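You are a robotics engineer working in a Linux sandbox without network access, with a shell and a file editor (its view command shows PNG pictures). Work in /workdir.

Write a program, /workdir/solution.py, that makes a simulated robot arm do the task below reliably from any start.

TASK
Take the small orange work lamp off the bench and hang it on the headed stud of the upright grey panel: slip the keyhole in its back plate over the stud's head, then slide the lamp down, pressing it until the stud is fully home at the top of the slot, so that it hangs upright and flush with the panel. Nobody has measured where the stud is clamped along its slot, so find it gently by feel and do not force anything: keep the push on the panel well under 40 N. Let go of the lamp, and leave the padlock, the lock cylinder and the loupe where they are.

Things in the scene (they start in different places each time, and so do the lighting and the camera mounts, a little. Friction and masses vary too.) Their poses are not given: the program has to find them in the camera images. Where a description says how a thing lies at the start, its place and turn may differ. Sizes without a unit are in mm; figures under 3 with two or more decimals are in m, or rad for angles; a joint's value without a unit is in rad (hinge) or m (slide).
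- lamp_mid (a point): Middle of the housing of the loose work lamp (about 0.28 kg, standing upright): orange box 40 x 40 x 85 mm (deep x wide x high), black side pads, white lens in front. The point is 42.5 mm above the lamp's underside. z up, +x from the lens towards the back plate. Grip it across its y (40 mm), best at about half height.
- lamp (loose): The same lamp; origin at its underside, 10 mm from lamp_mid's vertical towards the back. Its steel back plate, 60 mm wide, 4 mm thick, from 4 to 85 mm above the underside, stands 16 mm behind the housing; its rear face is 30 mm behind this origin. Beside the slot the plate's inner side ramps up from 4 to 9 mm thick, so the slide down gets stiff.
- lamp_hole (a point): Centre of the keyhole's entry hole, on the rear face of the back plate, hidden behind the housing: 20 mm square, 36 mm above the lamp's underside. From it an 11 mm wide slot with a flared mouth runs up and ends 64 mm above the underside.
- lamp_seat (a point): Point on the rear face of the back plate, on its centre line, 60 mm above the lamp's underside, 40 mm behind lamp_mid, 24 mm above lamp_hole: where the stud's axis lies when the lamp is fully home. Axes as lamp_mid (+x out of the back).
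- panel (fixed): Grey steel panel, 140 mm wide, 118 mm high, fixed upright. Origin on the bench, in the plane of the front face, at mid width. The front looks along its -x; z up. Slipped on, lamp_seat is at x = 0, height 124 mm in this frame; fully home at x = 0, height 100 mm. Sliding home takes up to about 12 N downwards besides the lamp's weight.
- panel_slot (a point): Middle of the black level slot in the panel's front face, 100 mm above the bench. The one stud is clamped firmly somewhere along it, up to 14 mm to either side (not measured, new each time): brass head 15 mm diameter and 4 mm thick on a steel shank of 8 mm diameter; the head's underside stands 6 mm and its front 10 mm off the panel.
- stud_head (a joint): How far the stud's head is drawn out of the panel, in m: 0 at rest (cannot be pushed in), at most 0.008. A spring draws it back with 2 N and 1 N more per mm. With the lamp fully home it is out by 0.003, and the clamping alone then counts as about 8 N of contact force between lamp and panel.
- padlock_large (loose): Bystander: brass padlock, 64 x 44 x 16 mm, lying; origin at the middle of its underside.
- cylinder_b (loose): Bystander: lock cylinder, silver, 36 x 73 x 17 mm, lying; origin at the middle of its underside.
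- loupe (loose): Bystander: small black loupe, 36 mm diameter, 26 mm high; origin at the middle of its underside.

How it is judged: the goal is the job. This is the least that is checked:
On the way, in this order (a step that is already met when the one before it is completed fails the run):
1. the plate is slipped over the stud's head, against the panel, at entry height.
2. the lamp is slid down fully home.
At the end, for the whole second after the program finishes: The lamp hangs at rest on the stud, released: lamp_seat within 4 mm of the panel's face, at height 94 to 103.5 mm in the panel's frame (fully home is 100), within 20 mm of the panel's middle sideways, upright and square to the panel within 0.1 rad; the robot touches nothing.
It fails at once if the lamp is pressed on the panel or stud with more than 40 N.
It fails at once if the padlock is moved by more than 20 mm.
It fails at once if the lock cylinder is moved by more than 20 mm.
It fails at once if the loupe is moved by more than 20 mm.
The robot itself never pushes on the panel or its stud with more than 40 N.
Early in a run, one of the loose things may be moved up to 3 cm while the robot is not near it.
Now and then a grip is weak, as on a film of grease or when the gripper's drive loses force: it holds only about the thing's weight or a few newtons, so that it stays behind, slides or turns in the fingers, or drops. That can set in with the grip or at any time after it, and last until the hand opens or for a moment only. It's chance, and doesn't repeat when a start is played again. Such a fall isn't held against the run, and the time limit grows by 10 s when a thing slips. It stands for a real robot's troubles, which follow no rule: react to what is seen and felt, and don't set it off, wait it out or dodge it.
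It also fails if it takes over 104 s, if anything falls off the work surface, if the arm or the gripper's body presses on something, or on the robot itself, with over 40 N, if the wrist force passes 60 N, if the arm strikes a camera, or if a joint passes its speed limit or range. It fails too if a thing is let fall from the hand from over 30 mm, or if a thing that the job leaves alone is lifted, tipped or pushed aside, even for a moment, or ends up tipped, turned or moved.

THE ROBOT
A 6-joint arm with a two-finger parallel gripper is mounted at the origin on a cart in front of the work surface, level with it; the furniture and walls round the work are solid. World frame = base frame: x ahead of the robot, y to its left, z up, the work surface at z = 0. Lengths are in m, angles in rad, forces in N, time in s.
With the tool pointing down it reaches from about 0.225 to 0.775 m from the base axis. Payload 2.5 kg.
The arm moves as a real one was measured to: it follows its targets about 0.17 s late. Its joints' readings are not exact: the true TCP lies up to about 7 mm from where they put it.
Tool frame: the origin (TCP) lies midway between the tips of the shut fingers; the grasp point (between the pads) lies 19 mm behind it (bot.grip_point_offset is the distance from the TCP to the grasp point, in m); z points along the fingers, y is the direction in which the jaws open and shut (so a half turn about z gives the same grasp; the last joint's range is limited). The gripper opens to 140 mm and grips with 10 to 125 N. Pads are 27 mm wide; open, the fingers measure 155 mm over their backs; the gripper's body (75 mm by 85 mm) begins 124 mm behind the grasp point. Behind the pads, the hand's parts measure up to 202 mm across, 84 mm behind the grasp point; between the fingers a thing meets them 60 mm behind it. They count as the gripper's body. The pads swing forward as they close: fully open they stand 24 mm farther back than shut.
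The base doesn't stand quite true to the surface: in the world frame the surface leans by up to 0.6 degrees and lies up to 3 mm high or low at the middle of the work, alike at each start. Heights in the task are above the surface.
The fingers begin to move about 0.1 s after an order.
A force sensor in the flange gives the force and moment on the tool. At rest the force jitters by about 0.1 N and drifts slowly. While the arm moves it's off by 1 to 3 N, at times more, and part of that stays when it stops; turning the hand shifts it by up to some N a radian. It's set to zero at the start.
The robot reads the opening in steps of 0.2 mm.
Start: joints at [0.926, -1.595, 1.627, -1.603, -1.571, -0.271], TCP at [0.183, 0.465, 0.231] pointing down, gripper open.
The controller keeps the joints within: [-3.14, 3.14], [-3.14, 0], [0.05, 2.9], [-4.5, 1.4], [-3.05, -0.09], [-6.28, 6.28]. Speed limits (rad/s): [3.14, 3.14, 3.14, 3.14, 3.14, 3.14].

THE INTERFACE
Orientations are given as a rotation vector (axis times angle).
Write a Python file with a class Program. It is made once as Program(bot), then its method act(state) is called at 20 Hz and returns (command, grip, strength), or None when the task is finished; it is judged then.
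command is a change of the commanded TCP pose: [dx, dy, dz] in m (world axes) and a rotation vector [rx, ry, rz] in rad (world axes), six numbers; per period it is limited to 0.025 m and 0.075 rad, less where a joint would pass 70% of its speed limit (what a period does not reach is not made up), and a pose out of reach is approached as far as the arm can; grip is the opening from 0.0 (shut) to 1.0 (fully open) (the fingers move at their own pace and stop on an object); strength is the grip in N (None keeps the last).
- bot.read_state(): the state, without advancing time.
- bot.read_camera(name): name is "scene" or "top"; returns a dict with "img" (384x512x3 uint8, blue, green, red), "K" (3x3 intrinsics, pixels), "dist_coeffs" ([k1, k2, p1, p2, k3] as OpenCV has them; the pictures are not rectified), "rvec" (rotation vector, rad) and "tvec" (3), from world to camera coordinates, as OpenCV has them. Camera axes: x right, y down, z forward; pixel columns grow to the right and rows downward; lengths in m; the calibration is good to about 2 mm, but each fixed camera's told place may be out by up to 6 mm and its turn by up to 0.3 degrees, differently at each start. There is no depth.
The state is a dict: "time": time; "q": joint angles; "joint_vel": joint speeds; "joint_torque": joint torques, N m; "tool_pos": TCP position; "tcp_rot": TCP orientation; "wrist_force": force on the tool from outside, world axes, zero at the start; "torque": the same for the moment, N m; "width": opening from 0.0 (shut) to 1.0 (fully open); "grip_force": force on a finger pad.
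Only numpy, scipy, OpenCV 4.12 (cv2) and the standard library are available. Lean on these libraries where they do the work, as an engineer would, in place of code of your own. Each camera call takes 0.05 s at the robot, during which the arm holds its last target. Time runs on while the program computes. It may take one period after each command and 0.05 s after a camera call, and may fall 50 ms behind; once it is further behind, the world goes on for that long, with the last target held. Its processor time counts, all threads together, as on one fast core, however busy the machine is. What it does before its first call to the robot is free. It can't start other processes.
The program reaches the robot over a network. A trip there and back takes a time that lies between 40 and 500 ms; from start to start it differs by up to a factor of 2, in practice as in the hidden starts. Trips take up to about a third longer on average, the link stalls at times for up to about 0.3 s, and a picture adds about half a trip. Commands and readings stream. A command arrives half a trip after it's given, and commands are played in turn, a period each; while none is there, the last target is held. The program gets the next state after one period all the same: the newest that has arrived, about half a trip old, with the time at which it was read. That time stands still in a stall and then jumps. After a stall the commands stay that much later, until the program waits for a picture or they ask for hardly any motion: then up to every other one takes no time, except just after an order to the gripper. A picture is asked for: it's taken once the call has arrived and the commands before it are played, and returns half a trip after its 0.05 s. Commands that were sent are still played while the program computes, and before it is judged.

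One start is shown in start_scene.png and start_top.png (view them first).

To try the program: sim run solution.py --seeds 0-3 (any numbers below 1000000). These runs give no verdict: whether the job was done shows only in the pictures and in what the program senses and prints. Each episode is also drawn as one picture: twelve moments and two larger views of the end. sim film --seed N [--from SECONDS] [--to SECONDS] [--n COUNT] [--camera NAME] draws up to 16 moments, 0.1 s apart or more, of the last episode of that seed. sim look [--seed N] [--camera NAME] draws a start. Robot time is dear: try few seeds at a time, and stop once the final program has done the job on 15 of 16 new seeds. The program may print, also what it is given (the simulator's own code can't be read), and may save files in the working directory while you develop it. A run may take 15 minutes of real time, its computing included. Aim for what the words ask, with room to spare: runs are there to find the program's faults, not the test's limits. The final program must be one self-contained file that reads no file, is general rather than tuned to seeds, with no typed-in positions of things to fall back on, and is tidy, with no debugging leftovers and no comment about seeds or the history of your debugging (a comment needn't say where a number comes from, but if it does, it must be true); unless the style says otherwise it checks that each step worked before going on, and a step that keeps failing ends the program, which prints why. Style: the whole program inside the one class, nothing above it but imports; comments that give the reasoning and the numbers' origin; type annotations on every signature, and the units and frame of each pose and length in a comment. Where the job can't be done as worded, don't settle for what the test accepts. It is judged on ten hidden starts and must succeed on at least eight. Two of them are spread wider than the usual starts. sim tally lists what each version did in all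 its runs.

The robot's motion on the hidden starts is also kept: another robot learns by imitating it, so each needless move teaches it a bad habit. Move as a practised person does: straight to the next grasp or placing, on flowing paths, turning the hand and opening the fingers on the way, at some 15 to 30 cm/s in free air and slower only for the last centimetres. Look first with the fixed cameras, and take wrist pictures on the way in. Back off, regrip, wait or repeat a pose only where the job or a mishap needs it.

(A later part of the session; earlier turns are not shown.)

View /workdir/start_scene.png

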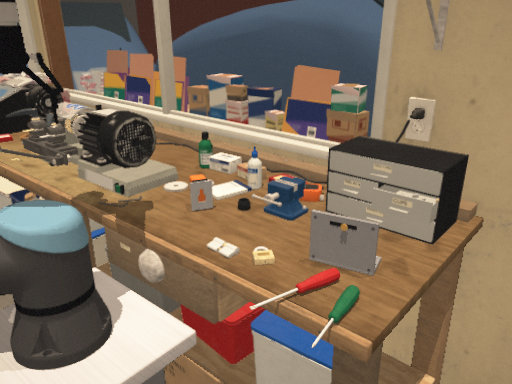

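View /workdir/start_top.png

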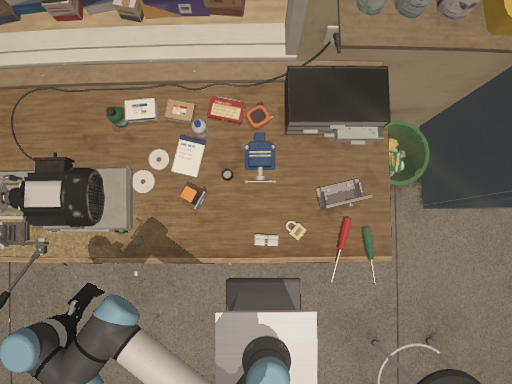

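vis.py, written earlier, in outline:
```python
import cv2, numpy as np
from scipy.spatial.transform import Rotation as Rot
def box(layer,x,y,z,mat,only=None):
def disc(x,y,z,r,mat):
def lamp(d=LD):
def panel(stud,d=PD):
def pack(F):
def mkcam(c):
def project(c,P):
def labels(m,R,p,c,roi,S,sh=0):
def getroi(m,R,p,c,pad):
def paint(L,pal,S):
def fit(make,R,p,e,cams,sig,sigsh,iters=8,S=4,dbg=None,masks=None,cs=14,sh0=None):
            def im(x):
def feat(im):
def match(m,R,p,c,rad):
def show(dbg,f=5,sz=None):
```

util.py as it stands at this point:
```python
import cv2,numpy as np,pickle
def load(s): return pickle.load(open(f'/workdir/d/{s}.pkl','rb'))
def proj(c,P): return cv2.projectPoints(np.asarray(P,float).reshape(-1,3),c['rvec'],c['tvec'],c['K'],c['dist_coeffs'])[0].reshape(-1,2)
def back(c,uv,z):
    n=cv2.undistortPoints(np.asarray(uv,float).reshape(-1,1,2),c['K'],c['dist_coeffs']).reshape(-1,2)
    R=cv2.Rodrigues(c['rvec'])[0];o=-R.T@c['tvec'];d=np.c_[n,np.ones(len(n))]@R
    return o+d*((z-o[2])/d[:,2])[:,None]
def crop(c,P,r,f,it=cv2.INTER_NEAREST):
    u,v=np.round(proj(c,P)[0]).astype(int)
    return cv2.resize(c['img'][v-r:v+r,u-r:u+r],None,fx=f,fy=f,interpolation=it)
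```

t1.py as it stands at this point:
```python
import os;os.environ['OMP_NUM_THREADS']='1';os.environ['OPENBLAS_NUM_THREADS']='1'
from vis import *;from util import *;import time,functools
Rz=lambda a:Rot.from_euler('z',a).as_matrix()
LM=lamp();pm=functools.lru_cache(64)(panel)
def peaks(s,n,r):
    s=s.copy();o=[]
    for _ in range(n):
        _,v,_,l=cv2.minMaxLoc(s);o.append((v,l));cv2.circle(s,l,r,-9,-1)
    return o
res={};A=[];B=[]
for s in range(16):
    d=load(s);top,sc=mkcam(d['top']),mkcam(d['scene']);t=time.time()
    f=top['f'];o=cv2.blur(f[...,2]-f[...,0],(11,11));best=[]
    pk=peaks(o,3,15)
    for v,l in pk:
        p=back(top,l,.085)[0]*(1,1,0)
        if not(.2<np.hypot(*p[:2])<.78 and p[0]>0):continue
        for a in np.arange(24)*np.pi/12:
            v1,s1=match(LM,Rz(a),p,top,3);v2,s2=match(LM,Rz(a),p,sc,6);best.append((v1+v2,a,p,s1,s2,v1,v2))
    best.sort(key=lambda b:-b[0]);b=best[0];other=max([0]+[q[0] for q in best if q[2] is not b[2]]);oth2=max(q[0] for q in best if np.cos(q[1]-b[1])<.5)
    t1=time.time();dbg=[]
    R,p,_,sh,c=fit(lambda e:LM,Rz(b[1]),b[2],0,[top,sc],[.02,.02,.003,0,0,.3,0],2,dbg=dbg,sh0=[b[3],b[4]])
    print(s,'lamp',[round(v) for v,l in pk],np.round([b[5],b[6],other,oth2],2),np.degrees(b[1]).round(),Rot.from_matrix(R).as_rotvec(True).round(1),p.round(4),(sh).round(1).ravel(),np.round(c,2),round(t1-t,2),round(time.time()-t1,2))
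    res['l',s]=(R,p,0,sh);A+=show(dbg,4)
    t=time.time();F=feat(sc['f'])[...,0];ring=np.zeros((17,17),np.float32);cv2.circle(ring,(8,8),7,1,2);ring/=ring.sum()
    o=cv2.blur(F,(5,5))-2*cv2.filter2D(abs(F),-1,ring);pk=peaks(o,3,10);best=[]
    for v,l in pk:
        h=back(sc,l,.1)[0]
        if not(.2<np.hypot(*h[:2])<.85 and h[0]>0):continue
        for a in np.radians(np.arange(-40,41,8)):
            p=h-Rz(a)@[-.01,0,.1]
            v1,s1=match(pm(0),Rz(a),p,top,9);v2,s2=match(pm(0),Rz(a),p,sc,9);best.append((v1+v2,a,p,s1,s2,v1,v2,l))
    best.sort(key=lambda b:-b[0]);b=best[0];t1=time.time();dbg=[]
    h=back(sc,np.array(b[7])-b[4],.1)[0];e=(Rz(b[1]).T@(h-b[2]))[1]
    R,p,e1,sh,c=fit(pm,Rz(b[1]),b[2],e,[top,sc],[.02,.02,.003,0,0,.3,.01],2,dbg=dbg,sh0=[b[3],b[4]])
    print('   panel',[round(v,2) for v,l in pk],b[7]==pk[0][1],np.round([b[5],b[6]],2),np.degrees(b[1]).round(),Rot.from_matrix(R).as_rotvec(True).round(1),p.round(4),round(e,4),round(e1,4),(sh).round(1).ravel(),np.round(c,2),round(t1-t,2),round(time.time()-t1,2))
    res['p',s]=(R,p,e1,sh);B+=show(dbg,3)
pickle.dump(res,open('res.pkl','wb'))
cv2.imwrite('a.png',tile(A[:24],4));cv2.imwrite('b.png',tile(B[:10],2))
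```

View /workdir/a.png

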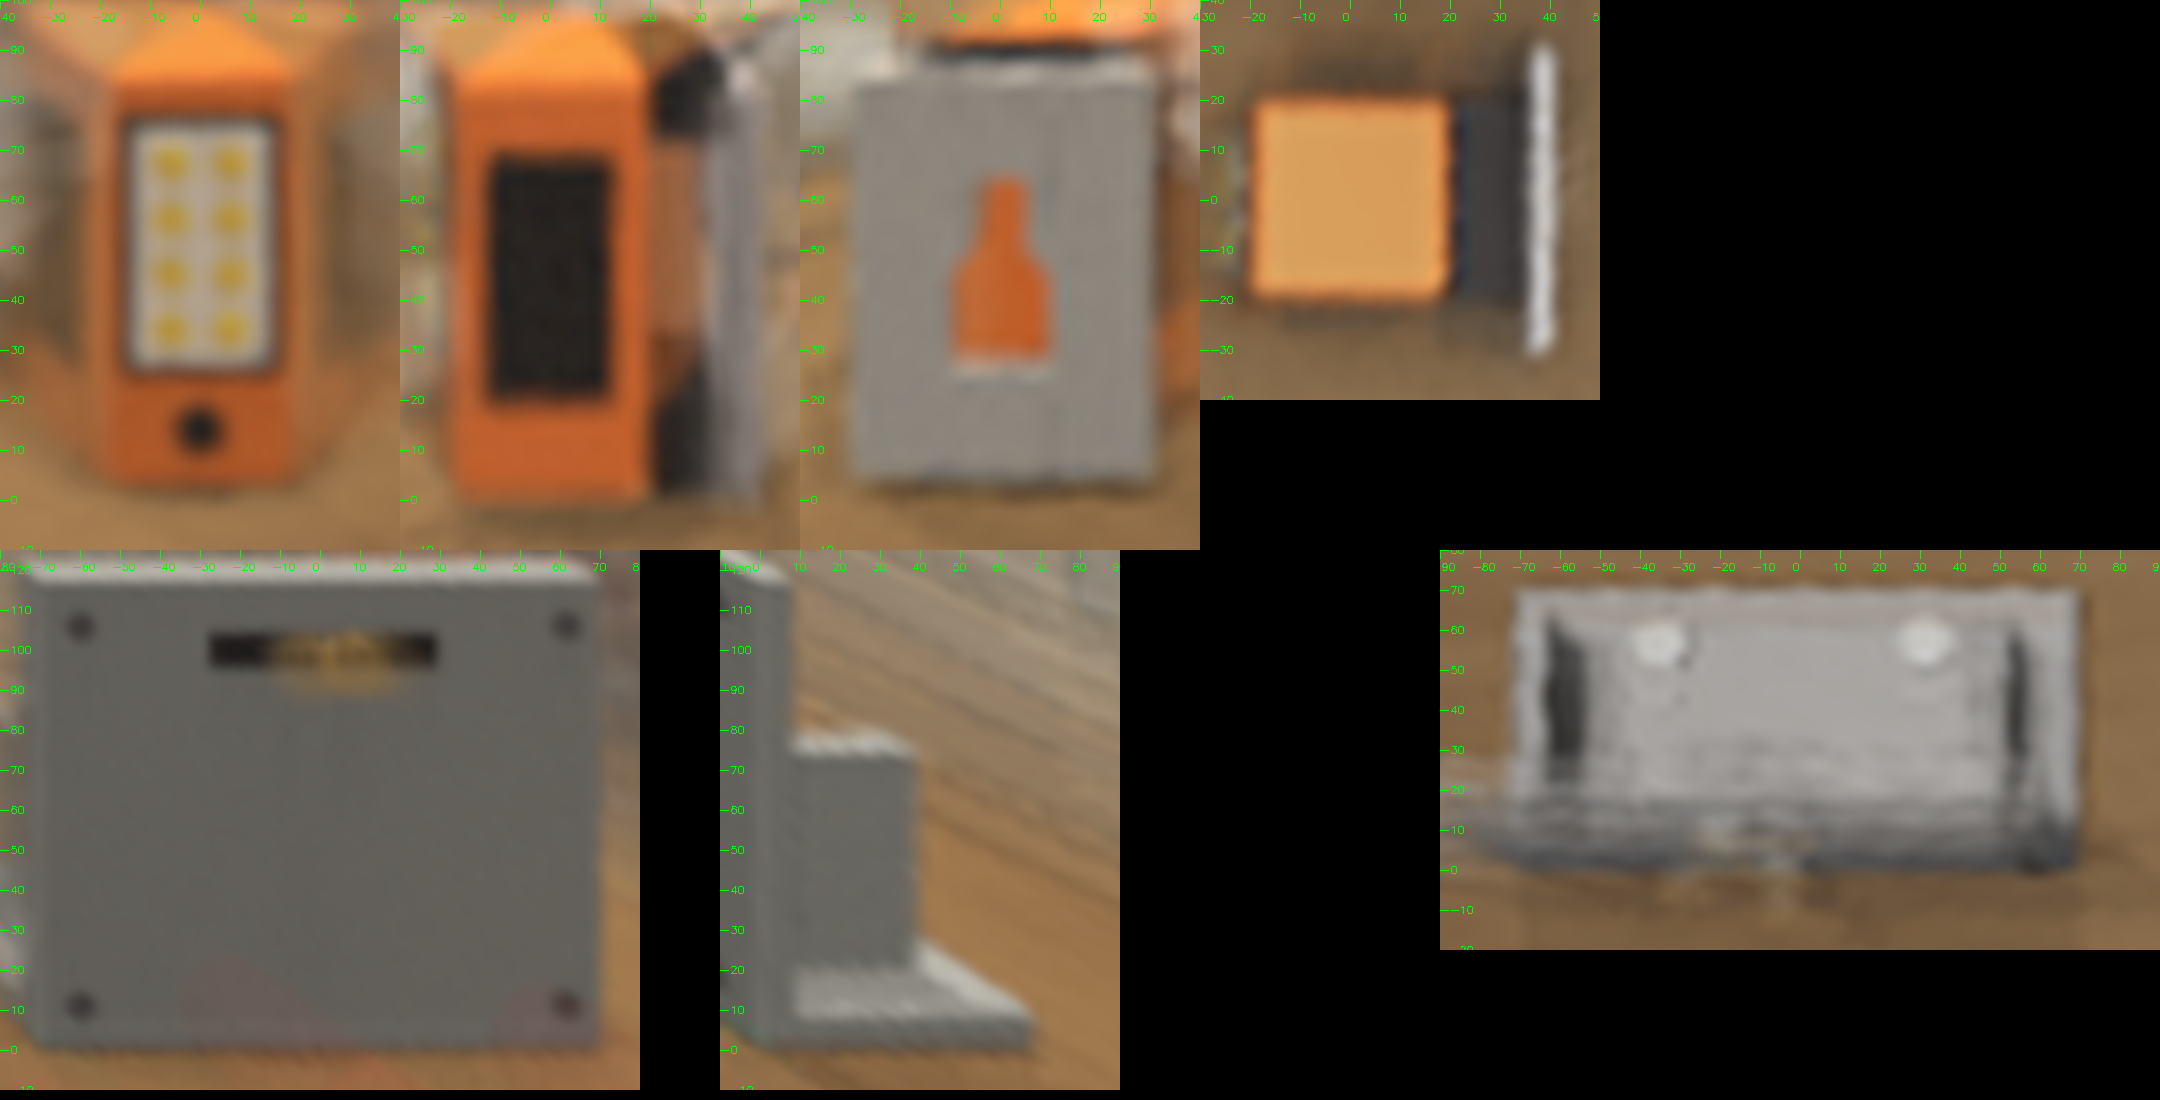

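```bash
cd /workdir; python3 - <<'E'
s=open('vis.py').read()
a=s.index('LD=dict');b=s.index('def pack')
s=s[:a]+'''LD=dict(sw=20,st0=72,st1=85,sb0=2,sb1=22,px=13,pz0=19,pz1=69,fw=16,fz0=24,fz1=78,ft=1.5,lw=13.5,lz0=26.5,lz1=75.5,lt=2,bz=14,br=4.5,ly=6,l0=34,ls=11,lr=3.5,hw=20,hd=20,hh=85,h0=0,pw=30,p1=85,p0=4,pa=36,pb=40)
def lamp(d=LD):
    g=lambda k:(-d[k],d[k])
    F=box(0,g('hd'),g('hw'),(d['h0'],d['hh']),'orange')
    F+=box(0,g('px'),(-20.3,20.3),(d['pz0'],d['pz1']),'black',(1,0))+box(0,g('px'),(-20.3,20.3),(d['pz0'],d['pz1']),'black',(1,1))
    F+=box(-21,(-20-d['ft'],-20),g('fw'),(d['fz0'],d['fz1']),'black')
    F+=box(-22,(-20-d['lt'],-20),g('lw'),(d['lz0'],d['lz1']),'lens',(0,0))
    F+=disc(-21,0,d['bz'],d['br'],'black')
    for y in g('ly'):
        for k in range(4):F+=[(-22.5,*disc(-20-d['lt'],y,d['l0']+k*d['ls'],d['lr'],'brass')[0][1:])]
    F+=box(28,(20,36),g('sw'),(d['sb0'],d['sb1']),'black')+box(28,(20,36),g('sw'),(d['st0'],d['st1']),'black')
    F+=box(38,(d['pa'],d['pb']),g('pw'),(d['p0'],d['p1']),'steel')
    F+=box(38,(36,40),(-10,10),(28,48),'hole',(0,1))+box(38,(36,40),(-5,5),(48,64),'hole',(0,1))
    return pack(F)
PD=dict(t=8,fx=68,fz=8,fw=70,g0=52,g1=58,gx=58,gz=66,sw=28,sh=4.5,sz=100,cy=61,c0=11,c1=107,cr=3.5,w=70,h=118,r=7.5,hz=100)
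def panel(stud,d=PD):
    F=box(4,(0,d['t']),(-d['w'],d['w']),(0,d['h']),'steel')
    F+=box(4,(0,1),(-d['sw'],d['sw']),(d['sz']-d['sh'],d['sz']+d['sh']),'black',(0,0))
    for y in(-d['cy'],d['cy']):
        for z in(d['c0'],d['c1']): F+=disc(-.5,y,z,d['cr'],'screw')
    F+=box(30,(d['t'],d['fx']),(-d['fw'],d['fw']),(0,d['fz']),'steel')
    for y in((-d['g1'],-d['g0']),(d['g0'],d['g1'])): F+=box(30,(d['t'],d['gx']),y,(d['fz'],d['gz']),'steel')
    s=stud*1000
    F+=box(-3,(-6,0),(s-3.5,s+3.5),(96.5,103.5),'steel')
    F+=box(-8,(-10,-6),(s-7,s+7),(97,103),'brass')+box(-8,(-10,-6),(s-3,s+3),(93,107),'brass')+box(-8,(-10,-6),(s-5.3,s+5.3),(94.7,105.3),'brass')
    F+=disc(-10,s,d['hz'],d['r'],'brass')
    return pack(F)
'''+s[b:]
a=s.index('def fit');b=s.index('def feat')
s=s[:a]+'''def fit(make,R,p,e,cams,sig,sigsh,iters=8,S=4,dbg=None,masks=None,cs=14,sh0=None,psf=(.3,.45),ret=False,coarse=3):
    e=np.atleast_1d(e);ne=6+len(e)
    n=ne+2*len(cams);sig=np.r_[sig,[sigsh]*2*len(cams)];x=np.zeros(n);step=np.r_[[.001]*3,[.025]*3,[.001]*len(e),[.4]*2*len(cams)]
    free=np.flatnonzero(sig>0)
    if sh0 is not None:x[ne:]=np.ravel(sh0)
    pose=lambda x:(make(tuple(e+x[6:ne])),Rot.from_rotvec(x[3:6]).as_matrix()@R,p+x[:3])
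    for it in range(iters):
        co=it<coarse;sg=1.2 if co else .6;cs1=cs*2 if co else cs
        H=np.diag(1/sig[free]**2);g=-x[free]/sig[free]**2;cost=[]
        for k,c in enumerate(cams):
            bl=lambda a:cv2.GaussianBlur(a,(0,0),np.hypot(sg,psf[k]))
            m,R1,p1=pose(x);sl=slice(ne+2*k,ne+2*k+2);sh=x[sl]
            roi=getroi(m,R1,p1,dict(c,shift=c['shift']+sh),5);x0,y0,x1,y1=roi;I=c['f'][y0:y1,x0:x1];h,w=I.shape[:2]
            L=labels(m,R1,p1,c,roi,S,sh);nl=len(m['col'])+1
            pix=(np.arange(h*S)//S*w)[:,None]+np.arange(w*S)//S
            C=np.bincount((pix*nl+L).ravel(),minlength=h*w*nl).reshape(h*w,nl).astype(np.float32)/S**2
            ok=np.ones((h,w),np.float32) if masks is None else masks[k][y0:y1,x0:x1]
            out=cv2.erode((C[:,0]>.99).reshape(h,w).astype(np.float32),cv2.getStructuringElement(cv2.MORPH_CROSS,(5,5) if co else (3,3)))
            B=cv2.GaussianBlur(I*out[...,None],(0,0),1.3)/(cv2.GaussianBlur(out,(0,0),1.3)[...,None]+1e-9)
            B=np.where(out[...,None]>0,I,B)
            used=np.flatnonzero(C[:,1:].any(0));A=bl(C[:,used+1].reshape(h,w,-1)).reshape(h*w,-1)
            Ib=cv2.GaussianBlur(I,(0,0),sg);T=(Ib-cv2.GaussianBlur(B,(0,0),sg)+bl(B*(1-C[:,0].reshape(h,w,1)))).reshape(-1,3)
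            W=ok.ravel();pal=m['col'].copy()
            for _ in range(3):
                Aw=A*W[:,None];G=Aw.T@A+.1*np.eye(len(used));pal[used]=np.linalg.solve(G,Aw.T@T+.1*m['col'][used]).clip(0,255)
                r=T-A@pal[used];r2=(r*r).mean(1);W=ok.ravel()/(1+r2/cs1**2)
            def im(x):
                f,a=paint(labels(*pose(x),c,roi,S,x[sl]),pal,S);return f+(1-a)*B
            J=np.zeros((len(free),h*w*3))
            for j,i in enumerate(free):
                if i>=ne and (i-ne)//2!=k: continue
                d=np.eye(n)[i]*step[i];J[j]=bl(im(x+d)-im(x-d)).ravel()/(2*step[i])
            Jw=J*np.repeat(W,3)/30**2;H+=Jw@J.T;g+=Jw@r.ravel()
            ins=(C[:,0]<1)*ok.ravel();cost.append(float((ins*r2/(r2+cs**2)).sum()/max(ins.sum(),1)))
            if dbg is not None and it==iters-1: dbg.append((I,im(x),W.reshape(h,w)))
        x[free]+=1.5*np.linalg.solve(H,g)
    m,R1,p1=pose(x)
    if ret:return H,g
    return R1,p1,(e+x[6:ne])[0],x[ne:].reshape(-1,2),cost
'''+s[b:]
open('vis.py','w').write(s)
s=open('t1.py').read()
s=s.replace("pm=functools.lru_cache(64)(panel)","pm=functools.lru_cache(64)(lambda e:panel(e[0]))").replace("pm(0)","pm((0,))")
open('t1.py','w').write(s)
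E
python3 t1.py >/dev/null
cat > t3.py <<'E'
import os;os.environ['OMP_NUM_THREADS']='1';os.environ['OPENBLAS_NUM_THREADS']='1'
from vis import *;from util import *;import functools,sys
res=pickle.load(open('res.pkl','rb'));kind=sys.argv[1]
D=dict(LD if kind=='l' else PD);fixed=sys.argv[2].split(',');keys=[k for k in D if k not in fixed]
C=[[mkcam(load(s)[c]) for c in('top','scene')] for s in range(16)]
mk=functools.lru_cache(256)(lambda e:(lambda d:lamp(d) if kind=='l' else panel(e[0],d))(dict(D,**{k:v*1000 for k,v in zip(keys,e[1:])})))
v=np.array([D[k] for k in keys])/1000
for it in range(8):
    HH=np.eye(len(v))/.002**2;gg=0;cs=[]
    for s in range(16):
        R,p,e,sh=res[kind,s];sig=[.02,.02,.02,.005,.005,.3,.01]
        R,p,e,sh,c=fit(mk,R,p,np.r_[e,v],C[s],sig+[0]*len(v),2,iters=3,sh0=sh,coarse=0,S=6);res[kind,s]=(R,p,e,sh);cs.append(c)
        H,g=fit(mk,R,p,np.r_[e,v],C[s],sig+[1]*len(v),2,iters=1,sh0=sh,ret=True,coarse=0,S=6)
        Ci=np.linalg.inv(H);sl=slice(7,7+len(v));Hs=np.linalg.inv(Ci[sl,sl]);HH+=Hs;gg=gg+Hs@(Ci@g)[sl]
    v=v+1.5*np.linalg.solve(HH,gg)
print(np.mean(cs,0),{k:round(float(x)*1000,1) for k,x in zip(keys,v)})
print(np.round(np.mean([res[kind,s][3] for s in range(16)],0),2),np.round([res[kind,s][1][2]*1000 for s in range(16)]))
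for psf in (.01,.3,.5,.7): print(psf,np.mean([fit(mk,*res[kind,s][:2],np.r_[res[kind,s][2],v],C[s],sig+[0]*len(v),2,iters=1,sh0=res[kind,s][3],coarse=0,psf=(psf,psf))[4] for s in range(16)],0))
E
python3 t3.py l hh,p0 > o1 & python3 t3.py p w,h >o2 & python3 t3.py l hh,p0,hw,hd,pw,p1,pa,pb,h0 >o3; wait; cat o1 o2 o3
```

```text
[0.14794141 0.15600949] {'sw': 20.0, 'st0': 74.3, 'st1': 84.2, 'sb0': 0.1, 'sb1': 18.3, 'px': 12.5, 'pz0': 21.2, 'pz1': 71.0, 'fw': 15.7, 'fz0': 26.0, 'fz1': 77.0, 'ft': 1.8, 'lw': 13.4, 'lz0': 28.4, 'lz1': 75.5, 'lt': 1.5, 'bz': 14.1, 'br': 5.3, 'ly': 6.0, 'l0': 35.0, 'ls': 11.0, 'lr': 3.4, 'hw': 18.8, 'hd': 19.0, 'h0': 1.7, 'pw': 29.6, 'p1': 85.3, 'pa': 36.4, 'pb': 39.9}
[[-0.22  0.05]
 [-0.45 -1.47]] [ 0. -6. -4. -5. -4. -4. -3.  2.  5.  2. -0. -7. -8.  2.  3.  3.]
0.01 [0.13873242 0.13570496]
0.3 [0.1505327  0.13799617]
0.5 [0.19251813 0.16837301]
0.7 [0.25190744 0.2159798 ]
[0.22095339 0.07602071] {'t': 9.0, 'fx': 68.9, 'fz': 8.7, 'fw': 69.7, 'g0': 52.1, 'g1': 58.1, 'gx': 54.7, 'gz': 65.8, 'sw': 28.0, 'sh': 4.0, 'sz': 100.1, 'cy': 60.5, 'c0': 11.4, 'c1': 106.3, 'cr': 3.5, 'r': 6.7, 'hz': 99.7}
[[ 0.46  2.43]
 [-1.24  0.77]] [  3.  -3.   0.  -2.   3.   4.   3.   3.   1.  -0.   7.  -1.   1.   5.
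 -13.   1.]
0.01 [0.21533313 0.05609175]
0.3 [0.22347567 0.0602858 ]
0.5 [0.24840106 0.08262421]
0.7 [0.2837821  0.11620322]
[0.19494081 0.16872326] {'sw': 20.1, 'st0': 74.2, 'st1': 84.4, 'sb0': -0.6, 'sb1': 17.4, 'px': 12.5, 'pz0': 20.8, 'pz1': 70.7, 'fw': 15.9, 'fz0': 25.7, 'fz1': 77.2, 'ft': 2.3, 'lw': 13.5, 'lz0': 28.1, 'lz1': 75.8, 'lt': 2.0, 'bz': 13.0, 'br': 5.3, 'ly': 6.0, 'l0': 34.6, 'ls': 11.2, 'lr': 3.4}
[[ 1.68  2.11]
 [-0.87 -3.02]] [ -5. -13. -11.  -6. -13. -13.  -9. -10. -10. -11.  -0. -12. -17.  -9.
  -3.  -9.]
0.01 [0.19434999 0.15259641]
0.3 [0.20078666 0.15414165]
0.5 [0.23048856 0.18253542]
0.7 [0.27632898 0.22660265]
```

```bash
cd /workdir; python3 - <<'E'
s=open('vis.py').read()
import re
s=re.sub(r"LD=dict\(.*\n","LD=dict(sw=20,st0=74,st1=84,sb0=0,sb1=18,px=12.5,pz0=21,pz1=71,fw=15.7,fz0=26,fz1=77,ft=1.8,lw=13.4,lz0=28.3,lz1=75.3,lt=1.8,bz=14,br=5.3,ly=6,l0=35,ls=11,lr=3.4,hw=19,hd=19,hh=84.5,h0=1.5,pw=29.6,p1=85,p0=4,pa=36.3,pb=39.8)\n",s)
s=re.sub(r"PD=dict\(.*\n","PD=dict(t=9,fx=69,fz=8.5,fw=69.7,g0=52,g1=58,gx=55,gz=66,sw=28,sh=4,sz=100,cy=60.5,c0=11.5,c1=106.5,cr=3.5,w=69.7,h=117.8,r=7,hz=100)\n",s)
s=s.replace("psf=(.3,.45)","psf=(0,0)").replace("/30**2","/80**2")
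open('vis.py','w').write(s)
E
python3 t1.py | cut -c1-170
cat > exp_tail.py <<'E'

import pickle,functools
Rz=lambda a:Rot.from_euler('z',a).as_matrix()
def back(c,uv,z):
    n=cv2.undistortPoints(np.asarray(uv,float).reshape(-1,1,2),c['K'],c['dist_coeffs']).reshape(-1,2)
    d=np.c_[n,np.ones(len(n))]@c['R'];return (c['o']+d*((z-c['o'][2])/d[:,2])[:,None])[0]
def peaks(s,n,r):
    s=s.copy();o=[]
    for _ in range(n):
        _,v,_,l=cv2.minMaxLoc(s);o.append((v,l));cv2.circle(s,l,r,-9,-1)
    return o
LM=lamp();pm=functools.lru_cache(64)(lambda e:panel(e[0]))
class Program:
    def __init__(s,bot):
        s.bot=bot;s.g=s.run();s.log=[];s.pics=[];s.grip=1.;s.ph=''
    def act(s,st):
        s.st=st
        o=next(s.g,None)
        s.log.append((s.ph,st,s.p.copy()))
        if o is None: pickle.dump((s.log,s.pics,s.info),open('/workdir/log_%d.pkl'%round(s.info[1][0]*1e4),'wb'));print('log',round(s.info[1][0]*1e4))
        return o
    def look(s):
        c=[s.bot.read_camera(n) for n in('top','scene')];s.pics.append((c,s.bot.read_state()));return [mkcam(k) for k in c]
    def step(s,p,R=None):
        R=s.R if R is None else R
        c=np.r_[p-s.p,Rot.from_matrix(R@s.R.T).as_rotvec()];s.p=np.array(p);s.R=R
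        return c,s.grip,80
    def wait(s,n):
        for _ in range(n): yield s.step(s.p)
    def move(s,pts,R,T):
        P=np.array([s.p,*pts]);R0=s.R;w=Rot.from_matrix(R@R0.T).as_rotvec();T=max(T,np.linalg.norm(w)*1.5/1.2);n=int(T*20)
        for i in range(1,n+1):
            t=i/n;t=t*t*(3-2*t);Q=P
            while len(Q)>1:Q=Q[:-1]*(1-t)+Q[1:]*t
            yield s.step(Q[0],Rot.from_rotvec(w*t).as_matrix()@R0)
    def run(s):
        s.p=s.st['tool_pos'].copy();s.R=Rot.from_rotvec(s.st['tcp_rot']).as_matrix()
        top,sc=s.look();f=top['f'];best=[]
        for v,l in peaks(cv2.blur(f[...,2]-f[...,0],(11,11)),3,15):
            p=back(top,l,.085)*(1,1,0)
            if not(.2<np.hypot(*p[:2])<.78 and p[0]>0):continue
            for a in np.arange(24)*np.pi/12:
                v1,s1=match(LM,Rz(a),p,top,3);v2,s2=match(LM,Rz(a),p,sc,6);best.append((v1+v2,a,p,s1,s2))
        b=max(best,key=lambda b:b[0])
        Rl,pl,_,_,c=fit(lambda e:LM,Rz(b[1]),b[2],0,[top,sc],[.02,.02,.003,0,0,.3,0],2,sh0=b[3:5])
        F=feat(sc['f'])[...,0];ring=np.zeros((17,17),np.float32);cv2.circle(ring,(8,8),7,1,2);ring/=ring.sum();best=[]
        for v,l in peaks(cv2.blur(F,(5,5))-2*cv2.filter2D(abs(F),-1,ring),3,10):
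            h=back(sc,l,.1)
            if not(.2<np.hypot(*h[:2])<.85 and h[0]>0):continue
            for a in np.radians(np.arange(-40,41,8)):
                p=h-Rz(a)@[-.01,0,.1]
                v1,s1=match(pm((0,)),Rz(a),p,top,9);v2,s2=match(pm((0,)),Rz(a),p,sc,9);best.append((v1+v2,a,p,s1,s2,l))
        b=max(best,key=lambda b:b[0]);e=(Rz(b[1]).T@(back(sc,np.array(b[5])-b[4],.1)-b[2]))[1]
        Rp,pp,e,sh,c=fit(pm,Rz(b[1]),b[2],e,[top,sc],[.02,.02,.003,0,0,.3,.01],2,sh0=b[3:5],iters=12)
        s.info=[Rl,pl,Rp,pp,e,sh];print(pl,pp,e,sh,c)
        G=Rot.from_euler('y',np.pi-np.radians(20)).as_matrix()
        if np.trace(Rl@G@Rz(np.pi)@s.R.T)>np.trace(Rl@G@s.R.T):G=G@Rz(np.pi)
        g=np.array([0,0,.046])+G[:,2]*.0188
        s.grip=.6;tcp=pl+Rl@g;z=(Rl@G)[:,2];s.ph='app'
        yield from s.move([tcp-z*.16,tcp-z*.09],Rl@G,1.8)
        s.look()
        yield from s.move([tcp],s.R,.9);yield from s.wait(3)
        s.grip=0;s.ph='close';yield from s.wait(20)
        goal=pp+Rp@[-.07,e,.064];t2=goal+Rp@g;s.ph='carry'
        yield from s.move([tcp+(0,0,.1),t2+Rp@[-.08,0,.02],t2],Rp@G,3)
        s.ph='settle';yield from s.wait(6)
        cams=s.look()
        for c,k in zip(cams,sh):c['shift']=k
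        _,s1=match(LM,Rp,goal,cams[0],6);_,s2=match(LM,Rp,goal,cams[1],8)
        R1,p1,_,q,c=fit(lambda e:LM,Rp,goal,0,cams,[.02,.02,.02,.01,.03,.01,0],.02,sh0=[s1,s2],iters=12)
        d=Rp.T@(p1+R1@[.04,0,.036]-pp)-[0,e,.1];print('hole',d,Rot.from_matrix(Rp.T@R1).as_rotvec(True),c)
        s.info+=[goal,R1,p1,s.p.copy(),d]
        yield from s.move([s.p+Rp@([-.014,0,0]-d)],s.R,.6);yield from s.wait(10);s.look()
        F0=s.st['wrist_force'];F=lambda:Rp.T@(s.st['wrist_force']-F0);p0=s.p.copy();s.ph='in'
        while F()[0]>-4 and (s.p-p0)@Rp[:,0]<.02: yield s.step(s.p+Rp[:,0]*.003/20)
        s.ph='hold';yield from s.wait(20);print('in',(s.p-p0)@Rp[:,0],F());s.look()
        if (s.p-p0)@Rp[:,0]<.01:return
        s.ph='down';p0=s.p.copy()
        while F()[2]<17 and p0[2]-s.p[2]<.03: yield s.step(s.p+Rp@[np.clip((F()[0]+2)*.1,-2,2),np.clip(F()[1]*.1,-2,2),-3.5]/20000)
        s.ph='hold2';yield from s.wait(20);print('down',s.p-p0,F());s.look()
        s.grip=.55;s.ph='open';yield from s.wait(15)
        yield from s.move([s.p-s.R[:,2]*.1],s.R,1);s.look()
E
cat vis.py exp_tail.py > exp.py; sim run exp.py --seeds 0-1
```

```text
0 lamp [141, 103, 88] [0.72 0.68 0.77 1.02] 180.0 [  -0.    -0.  -173.2] [0.4794 0.346  0.0014] [ 0.4 -0.5  0.3 -1.6] [0.13 0.11] 0.1 0.05
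   panel [0.49, 0.21, 0.2] True [0.91 0.59] -16.0 [  0.    0.  -14.3] [ 0.5693 -0.2035  0.0007] 0.0106 0.0093 [-0.5 -0.1  0.2 -0.7] [0.14 0.08] 0.07 0.14
1 lamp [136, 102, 92] [0.79 0.82 0.82 0.82] 240.0 [  -0.    -0.  -125.7] [0.4748 0.2142 0.0009] [-1.2  1.4  1.5 -0.6] [0.07 0.12] 0.09 0.05
   panel [0.72, 0.64, 0.21] False [0.88 0.71] 16.0 [ 0.   0.  12.7] [ 0.5102 -0.2574 -0.0025] -0.0036 -0.0057 [-1.2  2.8  1.4 -0.4] [0.19 0.04] 0.05 0.15
2 lamp [133, 114, 106] [0.76 0.79 0.78 0.82] 210.0 [  -0.    -0.  -146.4] [4.892e-01 2.076e-01 1.000e-04] [ 1.  -1.  -1.1 -0.7] [0.11 0.13] 0.06 0.05
   panel [0.81, 0.62, 0.5] False [0.87 0.53] -16.0 [  0.   0. -12.] [ 5.483e-01 -1.432e-01 -5.000e-04] 0.0061 0.0027 [ 1.9 -1.2 -0.1  0.2] [0.22 0.08] 0.07 0.13
3 lamp [137, 110, 100] [0.79 0.79 0.84 0.89] 210.0 [  -0.    -0.  -150.5] [4.616e-01 2.811e-01 2.000e-04] [ 1.3 -0.2 -0.9 -0.1] [0.19 0.13] 0.07 0.05
   panel [0.86, 0.61, 0.4] False [0.83 0.62] 8.0 [0.  0.  2.4] [ 0.5494 -0.2682 -0.001 ] -0.0032 -0.011 [ 3.4  1.4 -0.8  0.4] [0.16 0.05] 0.07 0.16
4 lamp [116, 111, 101] [0.79 0.79 0.8  0.9 ] 75.0 [ 0.   0.  71.7] [0.3852 0.2464 0.0006] [-0.6 -0.7 -0.1 -1. ] [0.2  0.13] 0.07 0.06
   panel [0.56, 0.2, 0.18] True [0.85 0.63] -16.0 [  0.    0.  -12.3] [ 0.5311 -0.2731  0.0009] 0.0035 0.0035 [0.5 2.4 0.1 0.2] [0.19 0.06] 0.06 0.15
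5 lamp [113, 108, 100] [0.69 0.8  0.86 1.01] 120.0 [  0.    0.  126.4] [ 0.3978  0.2685 -0.0006] [-0.  -0.2 -0.3 -0.5] [0.17 0.18] 0.06 0.06
   panel [0.6, 0.22, 0.19] True [0.89 0.42] -8.0 [ 0.   0.  -6.2] [ 4.239e-01 -1.186e-01  2.000e-04] -0.0125 -0.0124 [ 1.2  3.4 -1.   1.4] [0.32 0.06] 0.05 0.13
6 lamp [101, 96, 94] [0.77 0.81 0.74 1.13] 135.0 [  0.    0.  130.5] [0.4981 0.1343 0.0011] [ 0.6  1.1 -1.9 -1.8] [0.09 0.16] 0.06 0.06
   panel [0.58, 0.25, 0.22] True [0.82 0.62] 0.0 [ 0.   0.  -3.5] [ 4.811e-01 -2.435e-01 -2.000e-04] 0.0193 0.014 [ 2.7  2.  -0.4 -1.1] [0.15 0.04] 0.03 0.15
7 lamp [114, 98, 97] [0.78 0.75 0.71 0.94] 75.0 [ 0.   0.  70.5] [ 0.4838  0.2209 -0.001 ] [-0.7 -0.7 -0.7 -0.6] [0.17 0.14] 0.06 0.06
   panel [0.5, 0.39, 0.21] True [0.89 0.5 ] -8.0 [ 0.  0. -8.] [ 0.5265 -0.1613 -0.002 ] -0.0015 -0.0066 [ 0.5 -0.4 -0.1 -0. ] [0.16 0.06] 0.05 0.13
8 lamp [113, 109, 102] [0.57 0.69 0.72 0.65] 30.0 [ 0.   0.  22.6] [4.215e-01 1.627e-01 3.000e-04] [ 0.2  0.8  0.3 -1.2] [0.16 0.18] 0.1 0.06
   panel [0.41, 0.18, 0.16] True [0.92 0.6 ] 8.0 [0. 0. 8.] [ 4.798e-01 -1.570e-01  3.000e-04] 0.0124 0.0105 [ 2.2  2.1  1.2 -0.4] [0.22 0.06] 0.03 0.13
9 lamp [113, 108, 92] [0.73 0.79 0.7  0.84] 15.0 [ 0.   0.  18.7] [0.3873 0.2274 0.0004] [ 0.8 -1.2 -1.9 -1.3] [0.15 0.15] 0.1 0.06
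   panel [0.68, 0.31, 0.27] True [0.88 0.57] 8.0 [0.  0.  7.8] [ 0.5346 -0.1596  0.    ] 0.0107 0.0062 [ 1.2 -0.2 -0.8 -0.7] [0.15 0.03] 0.07 0.14
10 lamp [133, 117, 111] [0.86 0.83 0.   1.04] 30.0 [ 0.   0.  31.4] [0.3879 0.1773 0.0015] [-0.1  0.1  0.4 -2.2] [0.11 0.16] 0.03 0.06
   panel [0.48, 0.28, 0.16] True [0.89 0.62] -8.0 [  0.    0.  -10.3] [ 0.5057 -0.1967  0.0009] 0.005 0.0003 [ 0.8  2.6  0.2 -0.8] [0.22 0.05] 0.08 0.14
11 lamp [142, 102, 88] [0.86 0.83 0.67 1.17] 165.0 [  0.    0.  163.2] [ 4.405e-01  2.184e-01 -4.000e-04] [ 0.5  0.4  0.5 -0. ] [0.08 0.14] 0.09 0.05
   panel [0.65, 0.34, 0.27] True [0.88 0.51] -16.0 [  0.    0.  -13.5] [ 0.4838 -0.1609 -0.0019] -0.0021 -0.0101 [1.5 1.3 0.9 0.2] [0.18 0.06] 0.05 0.14
12 lamp [126, 106, 105] [0.78 0.79 0.   0.9 ] 90.0 [ 0.  0. 87.] [ 3.832e-01  2.960e-01 -2.000e-04] [-0.3 -0.6  1.3  0.5] [0.18 0.14] 0.03 0.06
   panel [0.62, 0.26, 0.21] True [0.86 0.59] -8.0 [ 0.   0.  -9.4] [ 0.5744 -0.2249 -0.0012] -0.0047 -0.0046 [-0.2  1.8  0.7  0.3] [0.19 0.04] 0.03 0.14
13 lamp [132, 94, 88] [0.83 0.8  0.71 1.07] 195.0 [  -0.    -0.  -164.1] [0.399  0.2615 0.0005] [ 0.3 -0.6 -0.7 -0.6] [0.12 0.13] 0.1 0.05
   panel [0.66, 0.65, 0.37] True [0.91 0.51] -8.0 [ 0.   0.  -6.9] [ 0.4427 -0.23   -0.0005] -0.0119 -0.0121 [ 0.7 -0.9  0.7 -0.7] [0.22 0.08] 0.07 0.15
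14 lamp [142, 116, 105] [0.83 0.79 0.79 1.03] 90.0 [ 0.   0.  94.4] [0.3862 0.3199 0.0005] [ 0.8  0.6  0.2 -1.5] [0.18 0.15] 0.07 0.06
   panel [0.54, 0.19, 0.18] True [0.8  0.57] 8.0 [0.  0.  9.7] [ 0.4654 -0.2947 -0.001 ] -0.0 0.0041 [ 0.5  1.5 -0.6  0. ] [0.62 0.09] 0.06 0.15
15 lamp [105, 104, 95] [0.72 0.78 0.81 0.88] 30.0 [ 0.   0.  24.2] [ 4.992e-01  2.016e-01 -3.000e-04] [-0.8  0.5  1.3 -0.9] [0.17 0.16] 0.1 0.06
   panel [0.71, 0.24, 0.23] True [0.85 0.62] -16.0 [  0.    0.  -13.3] [ 5.684e-01 -2.741e-01  3.000e-04] -0.0011 0.0015 [-1.1  0.9  1.4  0.7] [0.2  0.05] 0.03 0.15
seed 0: ran (31.55 s, 0.64 s of it while the program computed)
  peaks (forces smoothed over 0.04 s; joint_speed as a share of its limit): {'wrist_N': 40.42, 'joint_speed': 0.66}
  printed:
    [0.47940467 0.34548599 0.00199221] [ 5.69306744e-01 -2.03950332e-01  2.97131592e-04] 0.009195909609818047 [[-0.60497079 -0.1409585 ]
     [ 0.02417455 -0.92702707]] [0.13767046173553274, 0.07884023684362862]
    hole [-2.84410722e-02 -4.80411595e-05 -2.67762784e-03] [0.28735222 0.99068163 0.12474032] [0.24350744748689981, 0.32846567360952666]
    in 0.014700000000000898 [-1.57206633e+01 -7.41065202e-04  3.17452614e+00]
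    down [-0.00214915  0.00064923 -0.027475  ] [-28.42813732   2.75220373  31.1345603 ]
    log 4794
seed 1: ran (30.37 s, 0.67 s of it while the program computed)
  peaks (forces smoothed over 0.04 s; joint_speed as a share of its limit): {'wrist_N': 30.0, 'joint_speed': 0.7}
  printed:
    [4.75330838e-01 2.15133655e-01 2.84453726e-04] [ 0.51058435 -0.25858109 -0.00216211] -0.005622605417559495 [[-1.57857903  2.92838762]
     [ 0.77298635 -0.37489738]] [0.19393019114502216, 0.038897565934366725]
    hole [-0.01730486  0.02440942 -0.00325422] [ 0.38593709  0.00901453 -1.15012466] [0.25704060398505874, 0.43128623457580434]
    in 0.013049999999999732 [-12.19125697   0.59997894   1.99459776]
    down [-0.00218157  0.00103428 -0.02695   ] [-14.91632796   8.93631191  27.13357178]
    log 4753
seed 0 drawn, picture: /workdir/pics/film_18_0.png
seed 1 drawn, picture: /workdir/pics/film_18_1.png
2 run
```

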